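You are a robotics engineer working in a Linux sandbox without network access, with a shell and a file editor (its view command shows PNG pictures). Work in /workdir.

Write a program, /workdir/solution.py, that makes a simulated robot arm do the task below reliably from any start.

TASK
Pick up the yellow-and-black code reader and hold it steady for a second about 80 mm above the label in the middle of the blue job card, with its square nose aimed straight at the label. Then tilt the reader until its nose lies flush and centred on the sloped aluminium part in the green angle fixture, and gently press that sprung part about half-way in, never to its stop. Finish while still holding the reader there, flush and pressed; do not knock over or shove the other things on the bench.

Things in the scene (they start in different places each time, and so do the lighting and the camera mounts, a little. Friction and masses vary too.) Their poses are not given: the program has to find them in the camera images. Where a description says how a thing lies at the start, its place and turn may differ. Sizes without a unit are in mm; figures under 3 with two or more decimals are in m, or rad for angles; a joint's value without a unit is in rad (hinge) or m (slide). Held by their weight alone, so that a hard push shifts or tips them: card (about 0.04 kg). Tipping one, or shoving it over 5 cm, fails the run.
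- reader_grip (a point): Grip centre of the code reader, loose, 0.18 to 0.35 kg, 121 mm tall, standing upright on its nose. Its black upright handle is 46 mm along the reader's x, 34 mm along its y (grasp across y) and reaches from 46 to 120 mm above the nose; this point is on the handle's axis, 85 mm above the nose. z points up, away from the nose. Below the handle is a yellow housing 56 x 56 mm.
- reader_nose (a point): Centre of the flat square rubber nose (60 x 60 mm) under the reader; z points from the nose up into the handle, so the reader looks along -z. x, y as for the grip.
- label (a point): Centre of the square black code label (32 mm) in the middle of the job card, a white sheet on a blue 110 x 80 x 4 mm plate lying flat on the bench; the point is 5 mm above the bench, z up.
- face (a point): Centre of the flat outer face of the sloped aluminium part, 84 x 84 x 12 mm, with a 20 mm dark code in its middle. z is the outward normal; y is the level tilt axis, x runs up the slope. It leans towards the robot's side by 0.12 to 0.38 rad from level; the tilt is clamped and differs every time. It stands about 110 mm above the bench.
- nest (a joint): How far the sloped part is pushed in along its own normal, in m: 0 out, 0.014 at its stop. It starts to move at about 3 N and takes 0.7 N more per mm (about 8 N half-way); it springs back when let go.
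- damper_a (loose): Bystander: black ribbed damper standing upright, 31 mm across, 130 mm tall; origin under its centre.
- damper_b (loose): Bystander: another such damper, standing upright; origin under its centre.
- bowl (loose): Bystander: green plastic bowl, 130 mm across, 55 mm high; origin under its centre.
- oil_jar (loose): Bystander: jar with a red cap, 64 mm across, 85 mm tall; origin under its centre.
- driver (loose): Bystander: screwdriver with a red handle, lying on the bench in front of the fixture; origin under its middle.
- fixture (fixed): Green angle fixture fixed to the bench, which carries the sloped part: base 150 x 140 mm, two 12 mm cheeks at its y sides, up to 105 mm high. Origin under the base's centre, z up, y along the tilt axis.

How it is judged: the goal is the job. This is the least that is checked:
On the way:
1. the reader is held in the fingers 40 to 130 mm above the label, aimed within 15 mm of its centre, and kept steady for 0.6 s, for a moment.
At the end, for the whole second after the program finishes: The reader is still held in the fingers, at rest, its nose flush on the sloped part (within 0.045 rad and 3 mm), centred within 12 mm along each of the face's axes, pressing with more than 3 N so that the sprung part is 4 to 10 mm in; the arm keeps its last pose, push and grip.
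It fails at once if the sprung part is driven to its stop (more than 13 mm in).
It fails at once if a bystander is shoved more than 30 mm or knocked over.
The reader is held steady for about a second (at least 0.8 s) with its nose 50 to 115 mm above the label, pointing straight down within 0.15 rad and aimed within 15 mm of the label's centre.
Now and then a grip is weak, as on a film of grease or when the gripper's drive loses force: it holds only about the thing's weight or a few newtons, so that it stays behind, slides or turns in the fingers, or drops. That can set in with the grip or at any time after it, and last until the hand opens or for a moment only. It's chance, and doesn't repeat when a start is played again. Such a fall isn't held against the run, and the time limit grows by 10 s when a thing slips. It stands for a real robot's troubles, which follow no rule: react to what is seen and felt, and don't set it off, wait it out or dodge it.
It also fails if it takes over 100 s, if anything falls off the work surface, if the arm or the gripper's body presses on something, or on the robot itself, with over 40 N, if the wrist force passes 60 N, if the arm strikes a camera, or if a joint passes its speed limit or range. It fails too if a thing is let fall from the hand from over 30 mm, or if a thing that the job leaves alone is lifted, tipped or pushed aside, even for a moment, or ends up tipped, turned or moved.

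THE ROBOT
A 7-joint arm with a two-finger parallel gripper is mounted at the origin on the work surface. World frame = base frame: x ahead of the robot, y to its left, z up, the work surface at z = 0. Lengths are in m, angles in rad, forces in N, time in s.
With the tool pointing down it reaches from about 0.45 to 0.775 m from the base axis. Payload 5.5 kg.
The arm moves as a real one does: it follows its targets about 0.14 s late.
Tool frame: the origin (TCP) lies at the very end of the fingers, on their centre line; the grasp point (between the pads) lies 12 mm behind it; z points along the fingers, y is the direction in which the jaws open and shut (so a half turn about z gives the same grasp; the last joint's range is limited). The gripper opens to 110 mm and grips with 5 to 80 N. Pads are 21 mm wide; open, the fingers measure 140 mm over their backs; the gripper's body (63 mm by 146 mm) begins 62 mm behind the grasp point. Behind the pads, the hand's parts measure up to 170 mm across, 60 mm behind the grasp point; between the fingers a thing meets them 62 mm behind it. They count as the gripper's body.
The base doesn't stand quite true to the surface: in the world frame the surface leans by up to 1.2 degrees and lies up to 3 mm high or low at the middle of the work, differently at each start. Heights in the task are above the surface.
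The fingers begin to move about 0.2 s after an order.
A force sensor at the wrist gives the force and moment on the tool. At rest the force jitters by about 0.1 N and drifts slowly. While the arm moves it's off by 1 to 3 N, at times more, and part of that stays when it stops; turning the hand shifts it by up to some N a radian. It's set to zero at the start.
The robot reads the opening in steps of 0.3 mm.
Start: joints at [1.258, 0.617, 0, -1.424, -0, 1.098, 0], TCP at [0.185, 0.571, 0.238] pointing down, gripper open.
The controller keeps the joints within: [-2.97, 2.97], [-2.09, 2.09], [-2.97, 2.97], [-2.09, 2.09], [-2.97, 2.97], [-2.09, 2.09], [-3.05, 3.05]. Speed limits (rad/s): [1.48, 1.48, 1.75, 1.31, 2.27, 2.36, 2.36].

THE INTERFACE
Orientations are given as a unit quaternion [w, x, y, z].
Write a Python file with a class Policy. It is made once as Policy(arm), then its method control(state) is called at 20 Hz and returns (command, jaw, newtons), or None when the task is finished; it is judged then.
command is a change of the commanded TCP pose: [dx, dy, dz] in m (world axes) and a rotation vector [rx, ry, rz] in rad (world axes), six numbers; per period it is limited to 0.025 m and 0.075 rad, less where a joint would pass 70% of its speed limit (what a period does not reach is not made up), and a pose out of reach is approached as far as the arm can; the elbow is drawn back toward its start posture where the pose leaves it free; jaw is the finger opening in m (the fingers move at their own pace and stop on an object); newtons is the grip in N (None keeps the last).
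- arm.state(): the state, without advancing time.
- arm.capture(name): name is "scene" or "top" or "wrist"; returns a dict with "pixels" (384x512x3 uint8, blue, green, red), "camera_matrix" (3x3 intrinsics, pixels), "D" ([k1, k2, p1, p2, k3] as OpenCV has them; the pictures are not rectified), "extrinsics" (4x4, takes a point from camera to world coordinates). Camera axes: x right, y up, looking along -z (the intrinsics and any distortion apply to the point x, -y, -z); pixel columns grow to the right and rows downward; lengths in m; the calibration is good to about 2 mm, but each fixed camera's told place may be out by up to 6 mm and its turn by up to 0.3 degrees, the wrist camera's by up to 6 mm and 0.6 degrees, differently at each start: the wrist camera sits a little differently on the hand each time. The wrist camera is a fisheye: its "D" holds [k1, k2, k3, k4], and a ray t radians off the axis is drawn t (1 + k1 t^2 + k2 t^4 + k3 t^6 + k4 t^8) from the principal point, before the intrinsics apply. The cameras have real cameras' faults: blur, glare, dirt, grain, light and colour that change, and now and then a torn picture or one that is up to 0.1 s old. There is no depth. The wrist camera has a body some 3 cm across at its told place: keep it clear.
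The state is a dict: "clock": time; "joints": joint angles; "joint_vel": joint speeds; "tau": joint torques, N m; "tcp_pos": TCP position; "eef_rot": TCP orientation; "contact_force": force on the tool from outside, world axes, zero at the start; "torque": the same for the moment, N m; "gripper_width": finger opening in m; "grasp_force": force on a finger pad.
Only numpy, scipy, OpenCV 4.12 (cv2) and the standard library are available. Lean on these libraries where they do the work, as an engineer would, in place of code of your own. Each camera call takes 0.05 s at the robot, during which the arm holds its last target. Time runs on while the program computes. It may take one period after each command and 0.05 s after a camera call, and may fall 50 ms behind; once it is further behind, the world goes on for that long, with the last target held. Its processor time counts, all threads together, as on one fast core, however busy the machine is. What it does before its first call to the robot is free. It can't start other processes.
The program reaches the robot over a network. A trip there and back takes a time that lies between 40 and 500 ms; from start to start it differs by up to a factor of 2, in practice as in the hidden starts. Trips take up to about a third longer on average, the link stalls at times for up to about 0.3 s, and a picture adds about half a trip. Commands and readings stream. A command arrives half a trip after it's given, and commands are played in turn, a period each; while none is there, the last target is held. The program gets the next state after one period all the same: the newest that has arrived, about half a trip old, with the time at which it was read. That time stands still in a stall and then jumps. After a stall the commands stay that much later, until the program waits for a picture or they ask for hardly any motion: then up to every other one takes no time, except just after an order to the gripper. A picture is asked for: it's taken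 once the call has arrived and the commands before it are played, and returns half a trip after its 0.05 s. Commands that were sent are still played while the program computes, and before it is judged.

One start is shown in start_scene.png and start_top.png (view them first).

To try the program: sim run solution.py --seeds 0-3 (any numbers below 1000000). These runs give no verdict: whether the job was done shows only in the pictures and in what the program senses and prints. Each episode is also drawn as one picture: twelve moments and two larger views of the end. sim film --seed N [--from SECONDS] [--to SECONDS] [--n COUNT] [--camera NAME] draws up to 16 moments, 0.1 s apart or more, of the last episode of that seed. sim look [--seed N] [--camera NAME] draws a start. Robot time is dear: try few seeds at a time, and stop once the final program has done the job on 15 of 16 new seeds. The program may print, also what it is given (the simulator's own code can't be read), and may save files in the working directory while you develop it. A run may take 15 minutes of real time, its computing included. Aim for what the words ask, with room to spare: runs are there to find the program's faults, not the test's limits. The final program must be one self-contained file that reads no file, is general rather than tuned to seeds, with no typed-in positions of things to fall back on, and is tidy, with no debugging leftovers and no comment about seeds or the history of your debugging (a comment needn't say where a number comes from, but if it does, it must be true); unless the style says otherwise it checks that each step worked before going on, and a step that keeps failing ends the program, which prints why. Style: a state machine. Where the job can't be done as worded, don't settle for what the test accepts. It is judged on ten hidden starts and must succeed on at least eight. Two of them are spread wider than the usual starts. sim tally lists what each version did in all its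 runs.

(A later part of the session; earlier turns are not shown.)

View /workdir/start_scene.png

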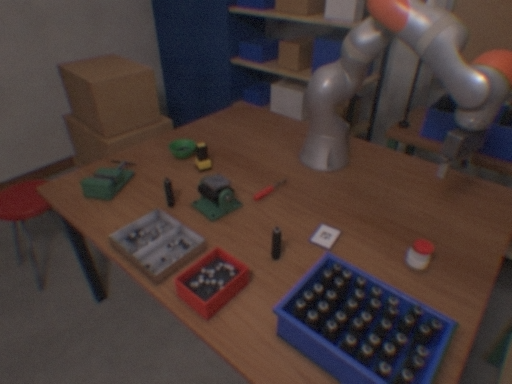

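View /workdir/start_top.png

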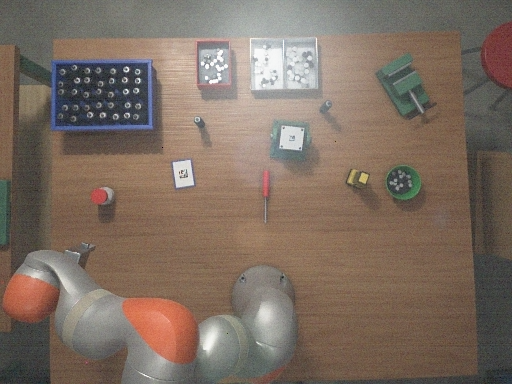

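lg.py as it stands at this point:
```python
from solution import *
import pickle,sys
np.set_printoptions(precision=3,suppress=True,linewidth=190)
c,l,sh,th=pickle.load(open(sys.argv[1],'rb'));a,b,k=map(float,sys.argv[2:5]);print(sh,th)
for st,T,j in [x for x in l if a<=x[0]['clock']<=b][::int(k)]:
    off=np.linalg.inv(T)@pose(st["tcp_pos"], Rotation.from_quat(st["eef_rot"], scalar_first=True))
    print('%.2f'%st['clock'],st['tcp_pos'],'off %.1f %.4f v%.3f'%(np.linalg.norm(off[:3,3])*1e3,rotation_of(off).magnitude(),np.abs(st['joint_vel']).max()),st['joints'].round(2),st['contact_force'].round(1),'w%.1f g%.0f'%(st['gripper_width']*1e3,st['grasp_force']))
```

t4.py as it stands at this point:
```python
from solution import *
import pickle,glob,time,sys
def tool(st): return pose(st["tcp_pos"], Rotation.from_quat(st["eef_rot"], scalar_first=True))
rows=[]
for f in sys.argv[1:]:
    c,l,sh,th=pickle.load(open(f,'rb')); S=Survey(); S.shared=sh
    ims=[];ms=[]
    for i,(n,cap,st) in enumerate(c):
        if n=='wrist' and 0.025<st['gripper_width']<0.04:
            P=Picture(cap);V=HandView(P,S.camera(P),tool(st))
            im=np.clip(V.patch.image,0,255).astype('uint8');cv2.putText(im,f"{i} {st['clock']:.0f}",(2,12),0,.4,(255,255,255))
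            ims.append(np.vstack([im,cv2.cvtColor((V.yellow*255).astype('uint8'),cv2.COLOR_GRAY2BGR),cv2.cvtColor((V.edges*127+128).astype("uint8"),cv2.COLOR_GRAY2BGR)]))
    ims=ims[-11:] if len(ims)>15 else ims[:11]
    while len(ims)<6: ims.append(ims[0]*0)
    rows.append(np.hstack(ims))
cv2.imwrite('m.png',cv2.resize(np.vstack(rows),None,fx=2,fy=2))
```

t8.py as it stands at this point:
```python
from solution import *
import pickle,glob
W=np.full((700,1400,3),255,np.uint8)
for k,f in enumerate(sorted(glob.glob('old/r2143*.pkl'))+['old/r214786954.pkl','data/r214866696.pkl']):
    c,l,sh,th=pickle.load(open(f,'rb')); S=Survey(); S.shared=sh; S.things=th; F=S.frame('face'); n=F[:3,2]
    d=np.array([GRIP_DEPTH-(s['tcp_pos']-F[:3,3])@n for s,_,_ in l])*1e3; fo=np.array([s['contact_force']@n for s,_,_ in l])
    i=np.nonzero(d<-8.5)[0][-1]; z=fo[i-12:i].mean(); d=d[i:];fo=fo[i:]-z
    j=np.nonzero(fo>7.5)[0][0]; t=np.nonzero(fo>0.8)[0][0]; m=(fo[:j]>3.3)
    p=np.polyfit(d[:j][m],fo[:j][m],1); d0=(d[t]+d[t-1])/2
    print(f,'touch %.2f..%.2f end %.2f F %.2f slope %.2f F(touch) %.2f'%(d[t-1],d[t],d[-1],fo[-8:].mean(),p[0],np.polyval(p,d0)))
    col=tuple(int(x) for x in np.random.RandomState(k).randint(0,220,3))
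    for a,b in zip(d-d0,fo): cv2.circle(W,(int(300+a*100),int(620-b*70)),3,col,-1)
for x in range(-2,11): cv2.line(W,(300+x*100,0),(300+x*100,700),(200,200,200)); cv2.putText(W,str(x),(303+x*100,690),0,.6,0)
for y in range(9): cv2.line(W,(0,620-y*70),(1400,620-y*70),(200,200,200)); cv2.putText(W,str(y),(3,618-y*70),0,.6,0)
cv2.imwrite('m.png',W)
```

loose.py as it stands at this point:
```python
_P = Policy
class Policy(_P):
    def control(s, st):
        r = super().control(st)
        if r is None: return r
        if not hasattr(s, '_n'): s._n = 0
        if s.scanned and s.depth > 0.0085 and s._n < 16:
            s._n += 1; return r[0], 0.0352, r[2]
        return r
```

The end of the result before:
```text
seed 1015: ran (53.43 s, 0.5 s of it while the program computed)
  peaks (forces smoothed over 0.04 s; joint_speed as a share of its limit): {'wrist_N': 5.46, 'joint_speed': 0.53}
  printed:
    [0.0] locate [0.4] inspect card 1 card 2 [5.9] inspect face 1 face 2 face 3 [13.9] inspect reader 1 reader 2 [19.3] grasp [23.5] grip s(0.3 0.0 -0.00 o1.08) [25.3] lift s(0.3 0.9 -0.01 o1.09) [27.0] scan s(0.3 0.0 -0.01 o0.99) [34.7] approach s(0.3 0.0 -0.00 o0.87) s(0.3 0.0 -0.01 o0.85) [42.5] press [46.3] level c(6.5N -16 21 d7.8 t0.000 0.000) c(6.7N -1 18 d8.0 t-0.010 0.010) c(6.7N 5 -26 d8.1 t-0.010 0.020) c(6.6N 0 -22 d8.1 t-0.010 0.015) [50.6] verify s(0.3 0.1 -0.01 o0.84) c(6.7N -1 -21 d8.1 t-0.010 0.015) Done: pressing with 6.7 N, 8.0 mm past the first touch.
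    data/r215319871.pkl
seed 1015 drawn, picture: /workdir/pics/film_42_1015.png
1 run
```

```bash
cd /workdir; python3 lg.py data/r215319871.pkl 43.5 47 3 | cut -c1-40,85-150;  python3 lg.py data/r215283629.pkl 43.5 47 100 | head -1
```

```text
[-0.003 -0.    -0.001  0.001 -0.    -0.0  0.    -0.     0.   ] {'card': array([-0.159,  0.339,  0.667]), '
43.50 [ 0.584 -0.024  0.185] off 5.0 0.0.55  0.96] [-0.6 -0.3 -2.1] w33.9 g60
43.58 [ 0.584 -0.024  0.184] off 5.2 0.0.55  0.96] [-0.5 -0.1 -2.1] w33.9 g60
43.81 [ 0.585 -0.024  0.183] off 4.5 0.0.54  0.97] [-0.4 -0.1 -2. ] w33.9 g60
43.95 [ 0.585 -0.024  0.182] off 4.6 0.0.54  0.97] [-0.6  0.  -2.2] w33.9 g60
44.12 [ 0.585 -0.024  0.181] off 4.6 0.0.54  0.97] [-0.2 -0.2 -2.3] w33.9 g60
44.15 [ 0.585 -0.024  0.18 ] off 5.3 0.0.54  0.98] [-0.3 -0.3 -2.2] w33.9 g60
44.41 [ 0.586 -0.024  0.179] off 4.4 0.0.53  0.98] [-0.3 -0.1 -2.1] w33.9 g60
44.56 [ 0.586 -0.024  0.178] off 4.5 0.0.53  0.98] [-1.4 -0.9 -0.2] w33.9 g60
44.67 [ 0.586 -0.024  0.177] off 5.1 0.0.53  0.98] [-1.6 -0.9  0.1] w33.9 g60
44.86 [ 0.587 -0.024  0.176] off 4.7 0.0.53  0.99] [-1.8 -1.1  0.7] w33.9 g60
45.01 [ 0.587 -0.023  0.175] off 4.1 0.0.53  0.99] [-2.4 -1.2  1.1] w33.9 g60
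45.12 [ 0.587 -0.023  0.175] off 3.7 0.0.52  0.99] [-2.5 -1.3  1.5] w33.9 g60
45.32 [ 0.588 -0.023  0.174] off 2.3 0.0.52  0.99] [-3.2 -1.6  2.3] w33.9 g60
45.47 [ 0.588 -0.023  0.173] off 1.4 0.0.52  1.  ] [-3.4 -1.4  3. ] w33.9 g60
45.61 [ 0.588 -0.023  0.172] off 0.8 0.0.52  1.  ] [-3.5 -1.9  3.3] w33.9 g60
45.72 [ 0.588 -0.023  0.172] off 0.6 0.0.52  1.  ] [-3.4 -1.8  3.4] w33.9 g60
45.92 [ 0.588 -0.023  0.172] off 0.5 0.0.52  1.  ] [-3.6 -1.7  3.7] w33.9 g60
46.06 [ 0.588 -0.023  0.171] off 0.4 0.0.52  1.  ] [-3.6 -1.8  3.7] w33.9 g60
46.12 [ 0.588 -0.023  0.171] off 0.4 0.0.52  1.01] [-3.5 -1.8  3.6] w33.9 g60
46.31 [ 0.588 -0.023  0.171] off 0.2 0.0.52  1.01] [-3.6 -1.7  3.6] w33.9 g60
46.48 [ 0.588 -0.023  0.171] off 0.1 0.0.52  1.01] [-3.7 -1.7  3.7] w33.9 g60
46.58 [ 0.588 -0.023  0.171] off 0.1 0.0.52  1.01] [-3.8 -1.8  3.8] w33.9 g60
46.76 [ 0.588 -0.023  0.171] off 0.4 0.0.52  1.01] [-3.8 -1.8  3.7] w33.9 g60
46.90 [ 0.588 -0.023  0.171] off 0.9 0.0.52  1.01] [-3.9 -1.8  3.7] w33.9 g60
[-0.003 -0.    -0.001  0.001 -0.    -0.006 -0.     0.008  0.001  0.     0.     0.     0.    -0.     0.   ] {'card': array([-0.159,  0.339,  0.667]), 'face': array([ 0.055, -0.016,  0.308,  0.118,  0.321]), 'reader': array([-0.071, -0.381,  0.6  ])}
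```

```bash
cd /workdir; sed -i 's/if s.scanned and s.depth > 0.0085 and s._n < 16/if s._n < 16 and (s._n or s.scanned and s.depth > 0 and st["contact_force"][2] - s.zero[2] > 4.5)/' loose.py; cat dev.py loose.py > d6.py; sim run d6.py --seeds 1015
```

```text
seed 1015: ran (60.4 s, 0.62 s of it while the program computed)
  peaks (forces smoothed over 0.04 s; joint_speed as a share of its limit): {'wrist_N': 5.34, 'joint_speed': 0.53}
  printed:
    [0.0] locate [0.4] inspect card 1 card 2 [5.9] inspect face 1 face 2 face 3 [13.9] inspect reader 1 reader 2 [19.3] grasp [23.5] grip s(0.3 0.0 -0.00 o1.09) [25.5] lift s(0.3 0.5 -0.01 o1.08) [27.2] scan s(0.3 0.0 -0.00 o0.99) [34.9] approach s(0.3 0.0 -0.00 o0.88) s(0.3 0.0 -0.00 o0.84) [42.6] press [47.8] level c(6.3N -17 6 d9.7 t0.000 0.000) s(0.3 -0.9 -0.00 o0.85) 49.1 s, level: the nose does not settle flush
    [49.1] approach s(0.3 0.0 -0.01 o0.82) [51.4] press [55.2] level c(6.7N -14 4 d10.2 t0.000 0.000) c(6.8N 35 -1 d10.3 t-0.010 0.000) c(6.7N 26 -3 d10.1 t-0.005 0.000) [57.6] verify s(0.3 -0.9 -0.00 o0.85) c(6.6N -13 -4 d10.1 t-0.005 0.000) Done: pressing with 6.6 N, 7.2 mm past the first touch.
    data/r215360212.pkl
seed 1015 drawn, picture: /workdir/pics/film_43_1015.png
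1 run
```

```bash
cd /workdir; cat > loose.py <<'E'
_P = Policy
class Policy(_P):
    def control(s, st):
        r = super().control(st)
        if r is None: return r
        if not hasattr(s, '_n'): s._n = 0
        if s._n == 0 and s.scanned and s.depth > 0: s._n = 1
        if s._n == 1 and r[1] > 0.04: s._n = 2
        return (r[0], r[1], 20.0) if s._n == 1 else r
E
cat dev.py loose.py > d6.py; sim run d6.py --seeds 1015
```

```text
seed 1015: ran (65.93 s, 0.6 s of it while the program computed)
  peaks (forces smoothed over 0.04 s; joint_speed as a share of its limit): {'wrist_N': 5.55, 'joint_speed': 0.53}
  printed:
    [0.0] locate [0.4] inspect card 1 card 2 [5.9] inspect face 1 face 2 face 3 [13.9] inspect reader 1 reader 2 [19.3] grasp [23.5] grip s(0.3 0.0 -0.00 o1.09) [25.5] lift s(0.3 0.6 -0.01 o1.08) [27.2] scan s(0.3 0.0 -0.00 o0.99) [34.9] approach s(0.3 0.0 -0.00 o0.88) s(0.3 0.0 -0.00 o0.84) [42.6] press [46.5] level c(6.6N -12 18 d7.8 t0.000 0.000) c(6.6N -15 9 d8.0 t0.000 0.010) [48.2] verify s(0.3 -0.0 -0.00 o0.83) 49.5 s, verify: the grip has lost its force
    [49.5] ease_off c(6.6N -16 8 d8.0 t0.000 0.010) [50.7] regrip [52.3] grip s(-2.0 0.0 -0.00 o0.78) [53.9] lift s(-2.0 0.0 0.01 o0.82) [55.7] approach s(-2.0 0.0 0.01 o0.83) [57.7] press [60.7] level c(6.6N -17 8 d6.2 t0.000 0.000) c(6.6N 26 5 d6.3 t-0.010 0.000) c(6.7N 10 5 d6.5 t-0.005 0.000) [63.0] verify s(-2.0 0.2 0.01 o0.83) c(6.8N -18 13 d6.5 t-0.005 0.000) Done: pressing with 6.8 N, 7.4 mm past the first touch.
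    data/r215404434.pkl
seed 1015 drawn, picture: /workdir/pics/film_44_1015.png
1 run
```

```bash
cd /workdir; sim run solution.py --seeds 2000-2007 | grep -v drawn; sim run solution.py --seeds 2008-2015 | grep -v drawn; sim tally | tail -1; python3 -c "
import cv2,numpy as np,glob
I=[cv2.resize(cv2.imread(glob.glob(f'pics/film_*_{s}.png')[0])[675:,0:600][170:370,180:420],(400,333)) for s in range(2000,2016)]
cv2.imwrite('m.png',np.vstack([np.hstack(I[i:i+4]) for i in range(0,16,4)]))"
```

View /workdir/m.png

```text
seed 2000: ran (53.12 s, 0.52 s of it while the program computed)
  peaks (forces smoothed over 0.04 s; joint_speed as a share of its limit): {'wrist_N': 5.23, 'joint_speed': 0.51}
  printed:
    Done: pressing with 6.6 N, 7.8 mm past the first touch.
seed 2001: ran (53.73 s, 0.52 s of it while the program computed)
  peaks (forces smoothed over 0.04 s; joint_speed as a share of its limit): {'wrist_N': 5.36, 'joint_speed': 0.52}
  printed:
    Done: pressing with 6.6 N, 7.2 mm past the first touch.
seed 2002: ran (53.05 s, 0.62 s of it while the program computed)
  peaks (forces smoothed over 0.04 s; joint_speed as a share of its limit): {'wrist_N': 7.27, 'joint_speed': 0.54}
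  printed:
    Done: pressing with 6.5 N, 7.3 mm past the first touch.
seed 2003: ran (44.8 s, 0.53 s of it while the program computed)
  peaks (forces smoothed over 0.04 s; joint_speed as a share of its limit): {'wrist_N': 4.62, 'joint_speed': 0.55}
  printed:
    Done: pressing with 6.6 N, 7.4 mm past the first touch.
seed 2004: ran (43.17 s, 0.61 s of it while the program computed)
  peaks (forces smoothed over 0.04 s; joint_speed as a share of its limit): {'wrist_N': 4.11, 'joint_speed': 0.52}
  printed:
    32.8 s, scan: the reader cannot be made out in the fingers
    35.7 s, scan: the reader cannot be made out in the fingers
    38.7 s, scan: the reader cannot be made out in the fingers
    41.7 s, scan: the reader cannot be made out in the fingers
    Giving up: scan failed 4 times.
seed 2005: ran (56.74 s, 0.52 s of it while the program computed)
  peaks (forces smoothed over 0.04 s; joint_speed as a share of its limit): {'wrist_N': 5.07, 'joint_speed': 0.55}
  printed:
    Done: pressing with 6.5 N, 7.8 mm past the first touch.
seed 2006: ran (50.9 s, 0.53 s of it while the program computed)
  peaks (forces smoothed over 0.04 s; joint_speed as a share of its limit): {'wrist_N': 4.87, 'joint_speed': 0.55}
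  printed:
    Done: pressing with 6.7 N, 7.1 mm past the first touch.
seed 2007: ran (48.13 s, 0.56 s of it while the program computed)
  peaks (forces smoothed over 0.04 s; joint_speed as a share of its limit): {'wrist_N': 5.23, 'joint_speed': 0.52}
  printed:
    Done: pressing with 6.5 N, 7.1 mm past the first touch.
8 run
seed 2008: ran (49.15 s, 0.52 s of it while the program computed)
  peaks (forces smoothed over 0.04 s; joint_speed as a share of its limit): {'wrist_N': 3.66, 'joint_speed': 0.5}
  printed:
    24.0 s, lift: the reader has slipped in the fingers
    42.3 s, approach: the reader cannot be made out in the fingers
    44.2 s, approach: the reader cannot be made out in the fingers
    46.0 s, approach: the reader cannot be made out in the fingers
    47.7 s, approach: the reader cannot be made out in the fingers
    Giving up: approach failed 4 times.
seed 2009: ran (52.2 s, 0.47 s of it while the program computed)
  peaks (forces smoothed over 0.04 s; joint_speed as a share of its limit): {'wrist_N': 5.23, 'joint_speed': 0.54}
  printed:
    Done: pressing with 6.6 N, 7.8 mm past the first touch.
seed 2010: ran (54.51 s, 0.47 s of it while the program computed)
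  peaks (forces smoothed over 0.04 s; joint_speed as a share of its limit): {'wrist_N': 5.26, 'joint_speed': 0.57}
  printed:
    26.6 s, lift: the reader has slipped in the fingers
    Done: pressing with 6.8 N, 8.2 mm past the first touch.
seed 2011: ran (52.98 s, 0.49 s of it while the program computed)
  peaks (forces smoothed over 0.04 s; joint_speed as a share of its limit): {'wrist_N': 5.2, 'joint_speed': 0.51}
  printed:
    Done: pressing with 6.8 N, 9.3 mm past the first touch.
seed 2012: ran (50.7 s, 0.51 s of it while the program computed)
  peaks (forces smoothed over 0.04 s; joint_speed as a share of its limit): {'wrist_N': 4.64, 'joint_speed': 0.48}
  printed:
    Done: pressing with 6.5 N, 7.3 mm past the first touch.
seed 2013: ran (49.39 s, 0.69 s of it while the program computed)
  peaks (forces smoothed over 0.04 s; joint_speed as a share of its limit): {'wrist_N': 5.38, 'joint_speed': 0.52}
  printed:
    Done: pressing with 6.8 N, 7.7 mm past the first touch.
seed 2014: ran (51.33 s, 0.54 s of it while the program computed)
  peaks (forces smoothed over 0.04 s; joint_speed as a share of its limit): {'wrist_N': 5.13, 'joint_speed': 0.58}
  printed:
    24.9 s, lift: the reader has slipped in the fingers
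    Done: pressing with 6.8 N, 7.4 mm past the first touch.
seed 2015: ran (48.67 s, 0.56 s of it while the program computed)
  peaks (forces smoothed over 0.04 s; joint_speed as a share of its limit): {'wrist_N': 5.02, 'joint_speed': 0.51}
  printed:
    Done: pressing with 6.6 N, 7.3 mm past the first touch.
8 run
version 19, solution.py as it stands: 16 runs, on seeds 2000-2015; peak wrist force 7 N, highest fall 0 mm, largest shift of a thing to be left alone 0 mm
```

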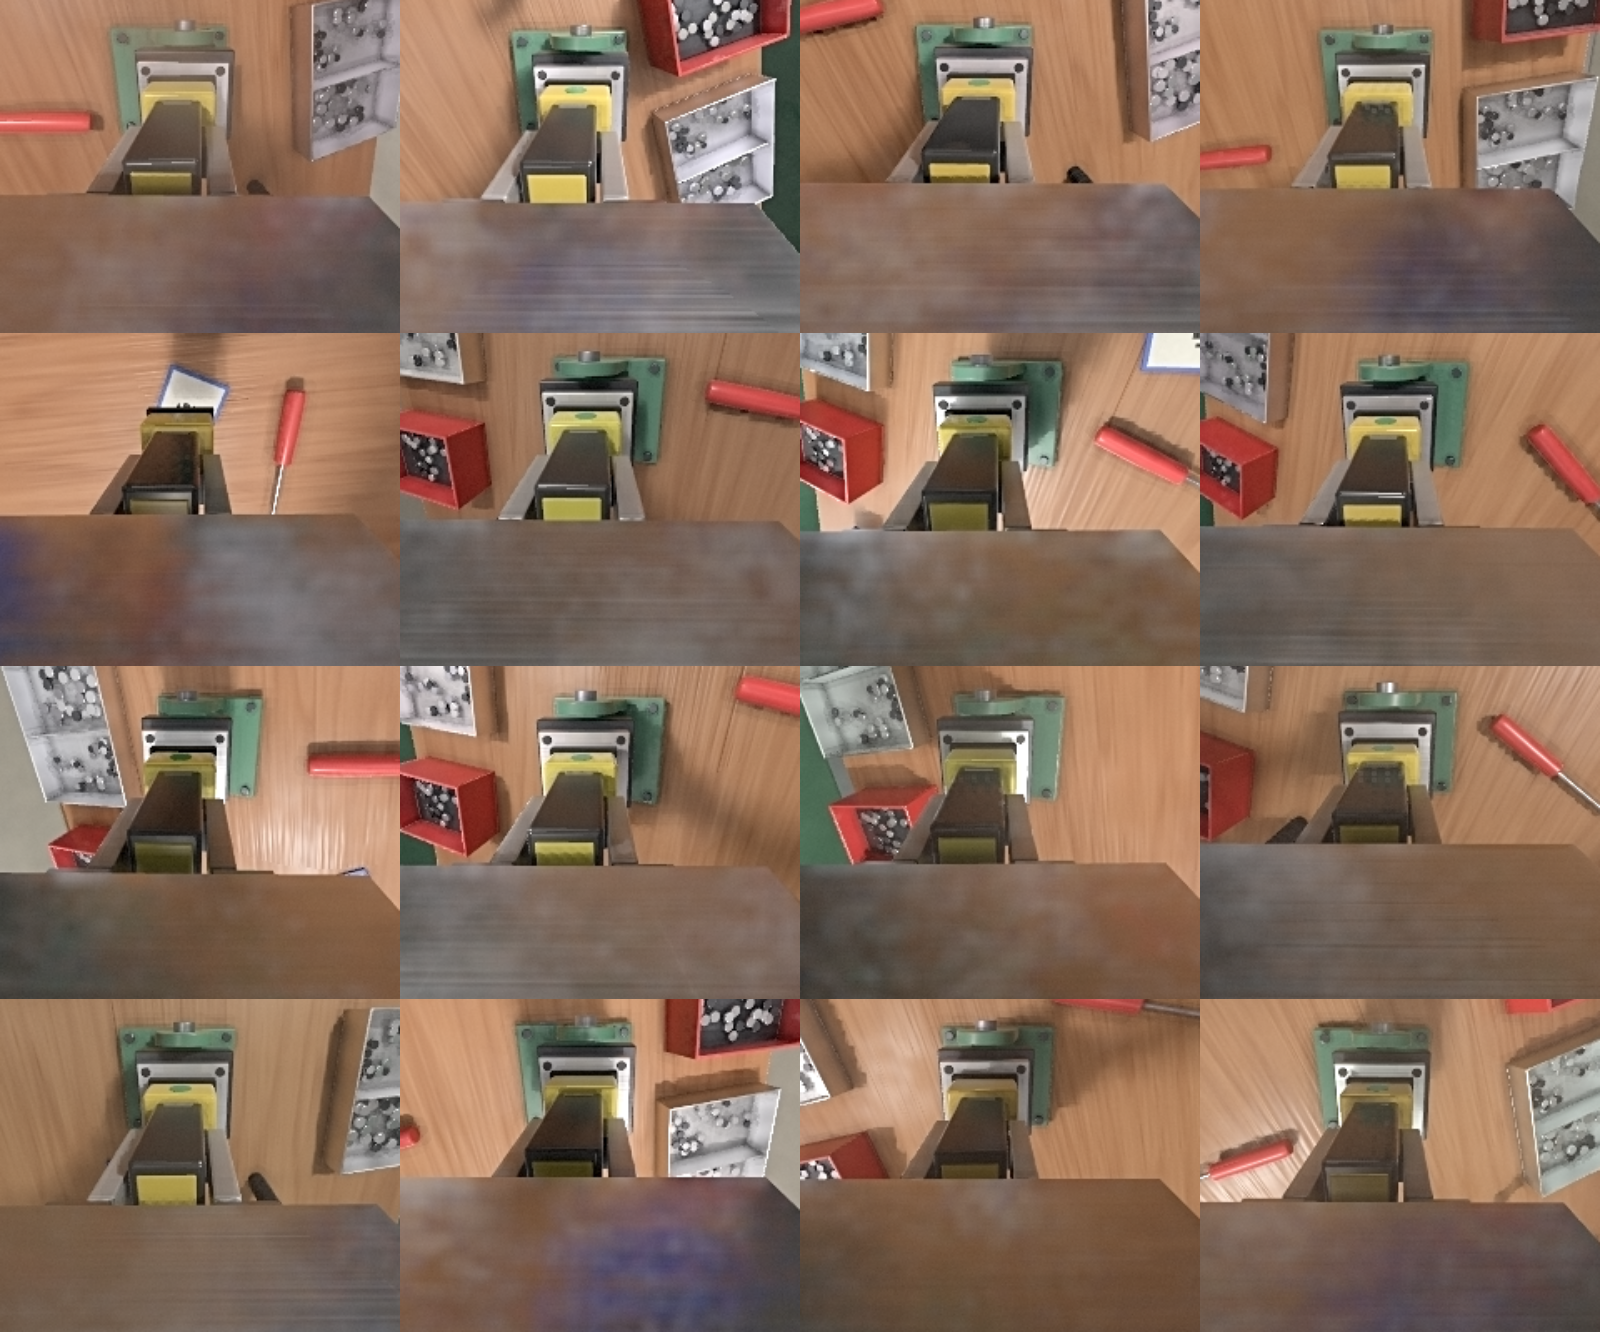

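```bash
cd /workdir; mv data/r*.pkl old; (cat dev.py; echo "MAX_FAILURES=2") > d7.py; sim run d7.py --seeds 2004 | grep -v drawn;  sim run d7.py --seeds 2008| grep -v drawn; sim run d7.py --seeds 2011| grep -v drawn; sed -i 's/ims=ims\[-11:\].*/ims=ims[:7]/; s/<6: ims/<7: ims/; s/fx=2,fy=2/fx=1.5,fy=1.5/' t4.py; python3 t4.py data/r*.pkl
```

View /workdir/m.png

```text
seed 2004: ran (37.38 s, 0.81 s of it while the program computed)
  peaks (forces smoothed over 0.04 s; joint_speed as a share of its limit): {'wrist_N': 4.2, 'joint_speed': 0.52}
  printed:
    [0.0] locate [0.5] inspect card 1 card 2 [6.2] inspect face 1 face 2 face 3 [13.1] inspect reader 1 reader 2 [18.7] grasp [21.8] grip s(1.0 0.0 -0.00 o0.62) [23.3] lift s(1.0 0.0 0.00 o0.63) [24.8] scan s(1.0 0.0 -0.00 o0.15) s(1.0 0.0 -0.00 o0.15) s(1.0 0.0 -0.00 o0.15) 32.9 s, scan: the reader cannot be made out in the fingers
    [32.9] scan s(1.0 0.0 -0.00 o0.15) s(1.0 0.0 -0.00 o0.15) s(1.0 0.0 -0.00 o0.15) 35.8 s, scan: the reader cannot be made out in the fingers
    Giving up: scan failed 2 times.
    data/r215585430.pkl
1 run
seed 2008: ran (39.93 s, 0.53 s of it while the program computed)
  peaks (forces smoothed over 0.04 s; joint_speed as a share of its limit): {'wrist_N': 6.41, 'joint_speed': 0.52}
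  printed:
    [0.0] locate [0.3] inspect card 1 card 2 [5.7] inspect face 1 face 2 face 3 [12.6] inspect reader 1 reader 2 [17.1] grasp [20.2] grip s(0.4 0.0 -0.00 o0.72) [21.9] lift s(0.4 0.0 0.01 o0.72) [23.3] scan s(0.4 0.0 0.01 o0.57) [29.5] approach s(0.4 0.0 0.01 o0.59) s(0.4 0.0 0.00 o0.42) s(0.4 0.0 0.00 o0.42) s(0.4 0.0 0.00 o0.42) 36.6 s, approach: the reader cannot be made out in the fingers
    [36.6] approach s(0.4 0.0 0.00 o0.42) s(0.4 0.0 0.00 o0.42) s(0.4 0.0 0.00 o0.42) 38.4 s, approach: the reader cannot be made out in the fingers
    Giving up: approach failed 2 times.
    data/r215610670.pkl
1 run
seed 2011: ran (52.95 s, 0.5 s of it while the program computed)
  peaks (forces smoothed over 0.04 s; joint_speed as a share of its limit): {'wrist_N': 5.14, 'joint_speed': 0.51}
  printed:
    [0.0] locate [0.5] inspect card 1 card 2 [7.0] inspect face 1 face 2 face 3 [15.5] inspect reader 1 reader 2 [20.9] grasp [24.4] grip s(-0.6 0.0 -0.00 o0.93) [26.4] lift s(-0.6 0.0 0.02 o0.97) [28.3] scan s(-0.6 0.0 0.02 o0.87) [35.6] approach s(-0.6 0.0 0.01 o0.84) s(-0.6 0.0 0.01 o0.87) [43.3] press [47.2] level c(6.6N -15 -7 d7.2 t0.000 0.000) c(6.6N 33 -10 d7.4 t-0.010 0.000) c(6.6N 33 -8 d7.5 t-0.005 0.000) [49.9] verify s(-0.6 -2.0 0.02 o0.95) c(6.6N 4 -12 d7.5 t-0.005 0.000) Done: pressing with 6.6 N, 9.3 mm past the first touch.
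    data/r215641013.pkl
1 run
```

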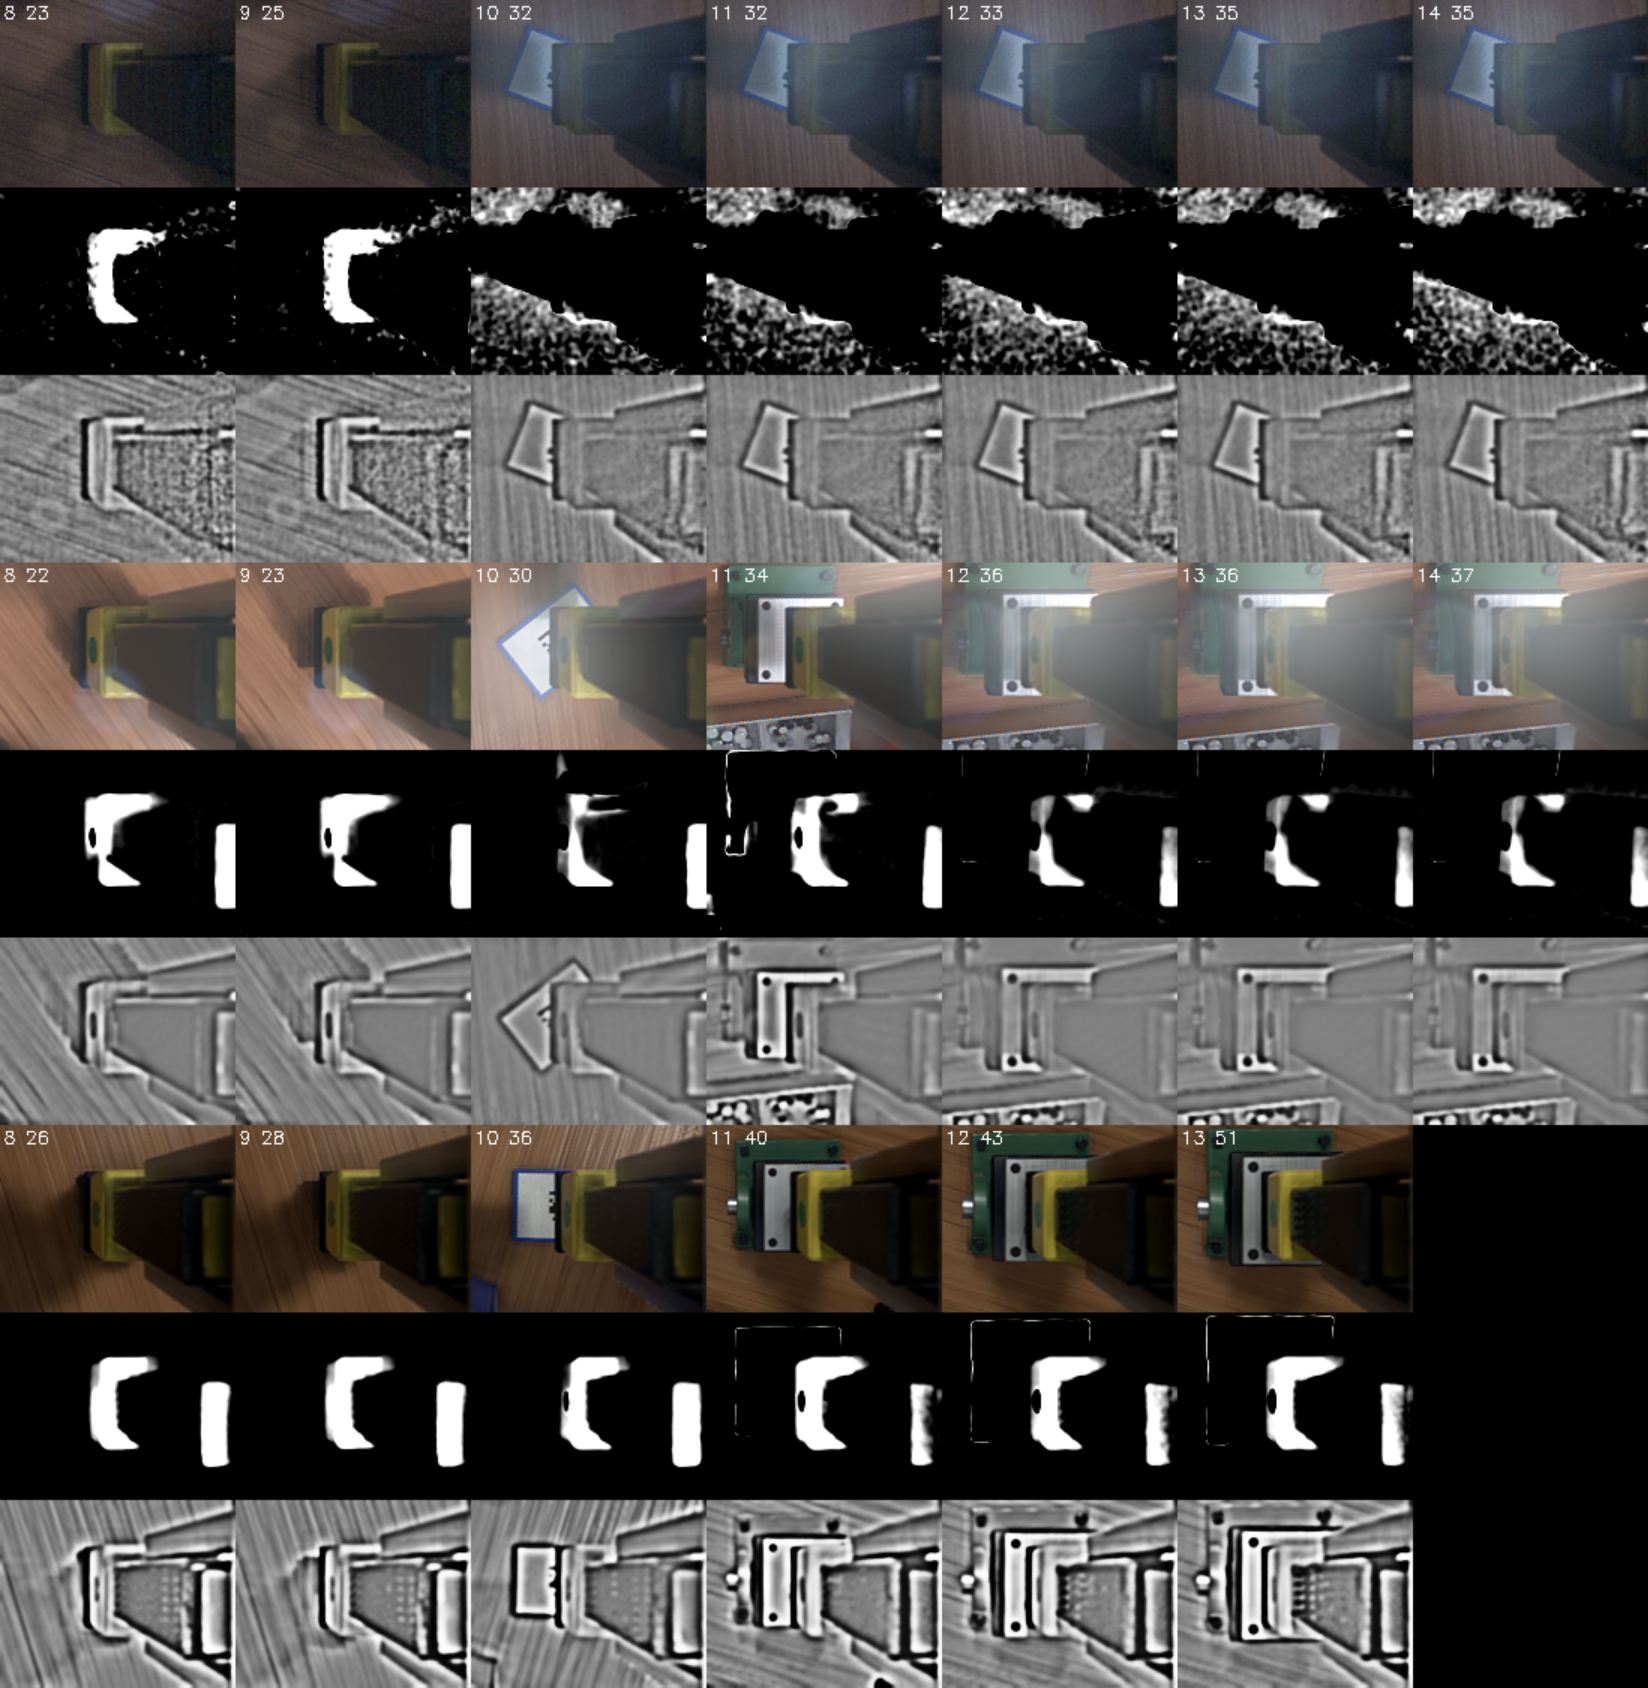

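```bash
cd /workdir; sed -i "s#sorted(glob.glob('old/r2143.*:\$#['data/r215641013.pkl','old/r215404434.pkl','old/r215319871.pkl']:#" t8.py; python3 t8.py; python3 lg.py data/r215641013.pkl 43.5 47.5 2 | cut -c1-40,85-150
```

View /workdir/m.png

```text
[-0.001  0.004 -0.001  0.002 -0.001  0.0  0.    -0.    -0.   ] {'card': array([0.057, 0.295, 0.279]), 'fac
43.52 [0.571 0.001 0.188] off 2.7 0.0003  1.15] [-0.3 -0.  -2.4] w33.9 g60
43.67 [0.571 0.001 0.188] off 3.5 0.0002  1.15] [-0.3 -0.1 -2.3] w33.9 g60
43.79 [0.571 0.001 0.188] off 4.3 0.0003  1.15] [-0.4 -0.1 -2.3] w33.9 g60
43.89 [0.571 0.001 0.188] off 5.0 0.0003  1.15] [-0.5 -0.1 -2.3] w33.9 g60
44.02 [0.572 0.001 0.187] off 5.1 0.0002  1.15] [-0.2 -0.  -2.2] w33.9 g60
44.12 [0.572 0.001 0.187] off 5.1 0.0003  1.16] [-0.4 -0.1 -2.4] w33.9 g60
44.21 [0.572 0.002 0.186] off 5.0 0.0003  1.16] [-0.3  0.  -2.3] w33.9 g60
44.32 [0.572 0.002 0.185] off 4.8 0.0004  1.16] [-0.1 -0.1 -2.4] w33.9 g60
44.42 [0.572 0.002 0.184] off 4.8 0.0003  1.16] [-0.2 -0.3 -2.2] w33.9 g60
44.48 [0.572 0.002 0.184] off 5.0 0.0004  1.16] [-0.3 -0.  -2.2] w33.9 g60
44.58 [0.572 0.002 0.183] off 5.0 0.0003  1.16] [-0.3 -0.1 -2.4] w33.9 g60
44.70 [0.572 0.002 0.182] off 4.9 0.0003  1.16] [-0.3 -0.  -2.6] w33.9 g60
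44.80 [0.572 0.002 0.182] off 5.0 0.0003  1.17] [-0.2 -0.4 -2.6] w33.9 g60
44.93 [0.572 0.002 0.181] off 4.9 0.0002  1.17] [-0.4 -0.3 -2.3] w33.9 g60
45.04 [0.573 0.002 0.18 ] off 4.8 0.0003  1.17] [-0.3 -0.2 -2.4] w33.9 g60
45.06 [0.573 0.002 0.18 ] off 5.3 0.0003  1.17] [-0.3 -0.3 -2.1] w33.9 g60
45.06 [0.573 0.002 0.18 ] off 5.6 0.0003  1.17] [-0.3 -0.3 -2.1] w33.9 g60
45.33 [0.573 0.002 0.178] off 4.2 0.0004  1.17] [-1.3  0.1 -0.5] w33.9 g60
45.42 [0.573 0.002 0.178] off 4.4 0.0003  1.17] [-1.4  0.  -0.2] w33.9 g60
45.52 [0.573 0.002 0.177] off 4.7 0.0003  1.17] [-1.4 -0.2  0.1] w33.9 g60
45.63 [0.573 0.002 0.177] off 5.0 0.0003  1.17] [-1.9 -0.1  0.4] w33.9 g60
45.73 [0.573 0.002 0.176] off 4.7 0.0003  1.17] [-2.  -0.1  0.7] w33.9 g60
45.78 [0.573 0.002 0.176] off 4.5 0.0003  1.18] [-1.8 -0.2  0.9] w33.9 g60
45.88 [0.573 0.002 0.175] off 3.9 0.0003  1.18] [-2.  -0.2  1.3] w33.9 g60
46.03 [0.573 0.002 0.175] off 3.3 0.0002  1.18] [-2.2 -0.2  1.7] w33.9 g60
46.12 [0.574 0.002 0.174] off 3.0 0.0002  1.18] [-2.4 -0.   1.9] w33.9 g60
46.23 [0.574 0.002 0.174] off 2.5 0.0002  1.18] [-2.5  0.1  2.2] w33.9 g60
46.27 [0.574 0.002 0.173] off 2.0 0.0003  1.18] [-2.5  0.1  2.7] w33.9 g60
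46.33 [0.574 0.002 0.173] off 1.6 0.0003  1.18] [-2.7 -0.   2.9] w33.9 g60
46.43 [0.574 0.002 0.172] off 1.1 0.0004  1.18] [-2.7  0.   3.3] w33.9 g60
46.62 [0.574 0.002 0.172] off 0.7 0.0002  1.18] [-3.   0.1  3.6] w33.9 g60
46.71 [0.574 0.002 0.172] off 0.5 0.0003  1.18] [-3.   0.1  3.7] w33.9 g60
46.81 [0.574 0.002 0.171] off 0.5 0.0003  1.18] [-3.   0.1  3.7] w33.9 g60
46.90 [0.574 0.002 0.171] off 0.5 0.0003  1.18] [-3.2 -0.   3.8] w33.9 g60
47.02 [0.574 0.002 0.171] off 0.3 0.0003  1.19] [-3.   0.1  3.9] w33.9 g60
47.12 [0.574 0.002 0.171] off 0.3 0.0003  1.19] [-3.1  0.1  3.8] w33.9 g60
47.20 [0.574 0.002 0.171] off 0.3 0.0002  1.19] [-3.2  0.2  4. ] w33.9 g60
47.30 [0.574 0.002 0.171] off 0.2 0.0002  1.19] [-3.2  0.2  4. ] w33.9 g60
47.42 [0.574 0.002 0.171] off 0.2 0.0003  1.19] [-3.3  0.2  4. ] w33.9 g60
  File "/workdir/t8.py", line 4
    for k,f in enumerate(['data/r215641013.pkl','old/r215404434.pkl','old/r215319871.pkl']:
                                                                                          ^
SyntaxError: invalid syntax
```

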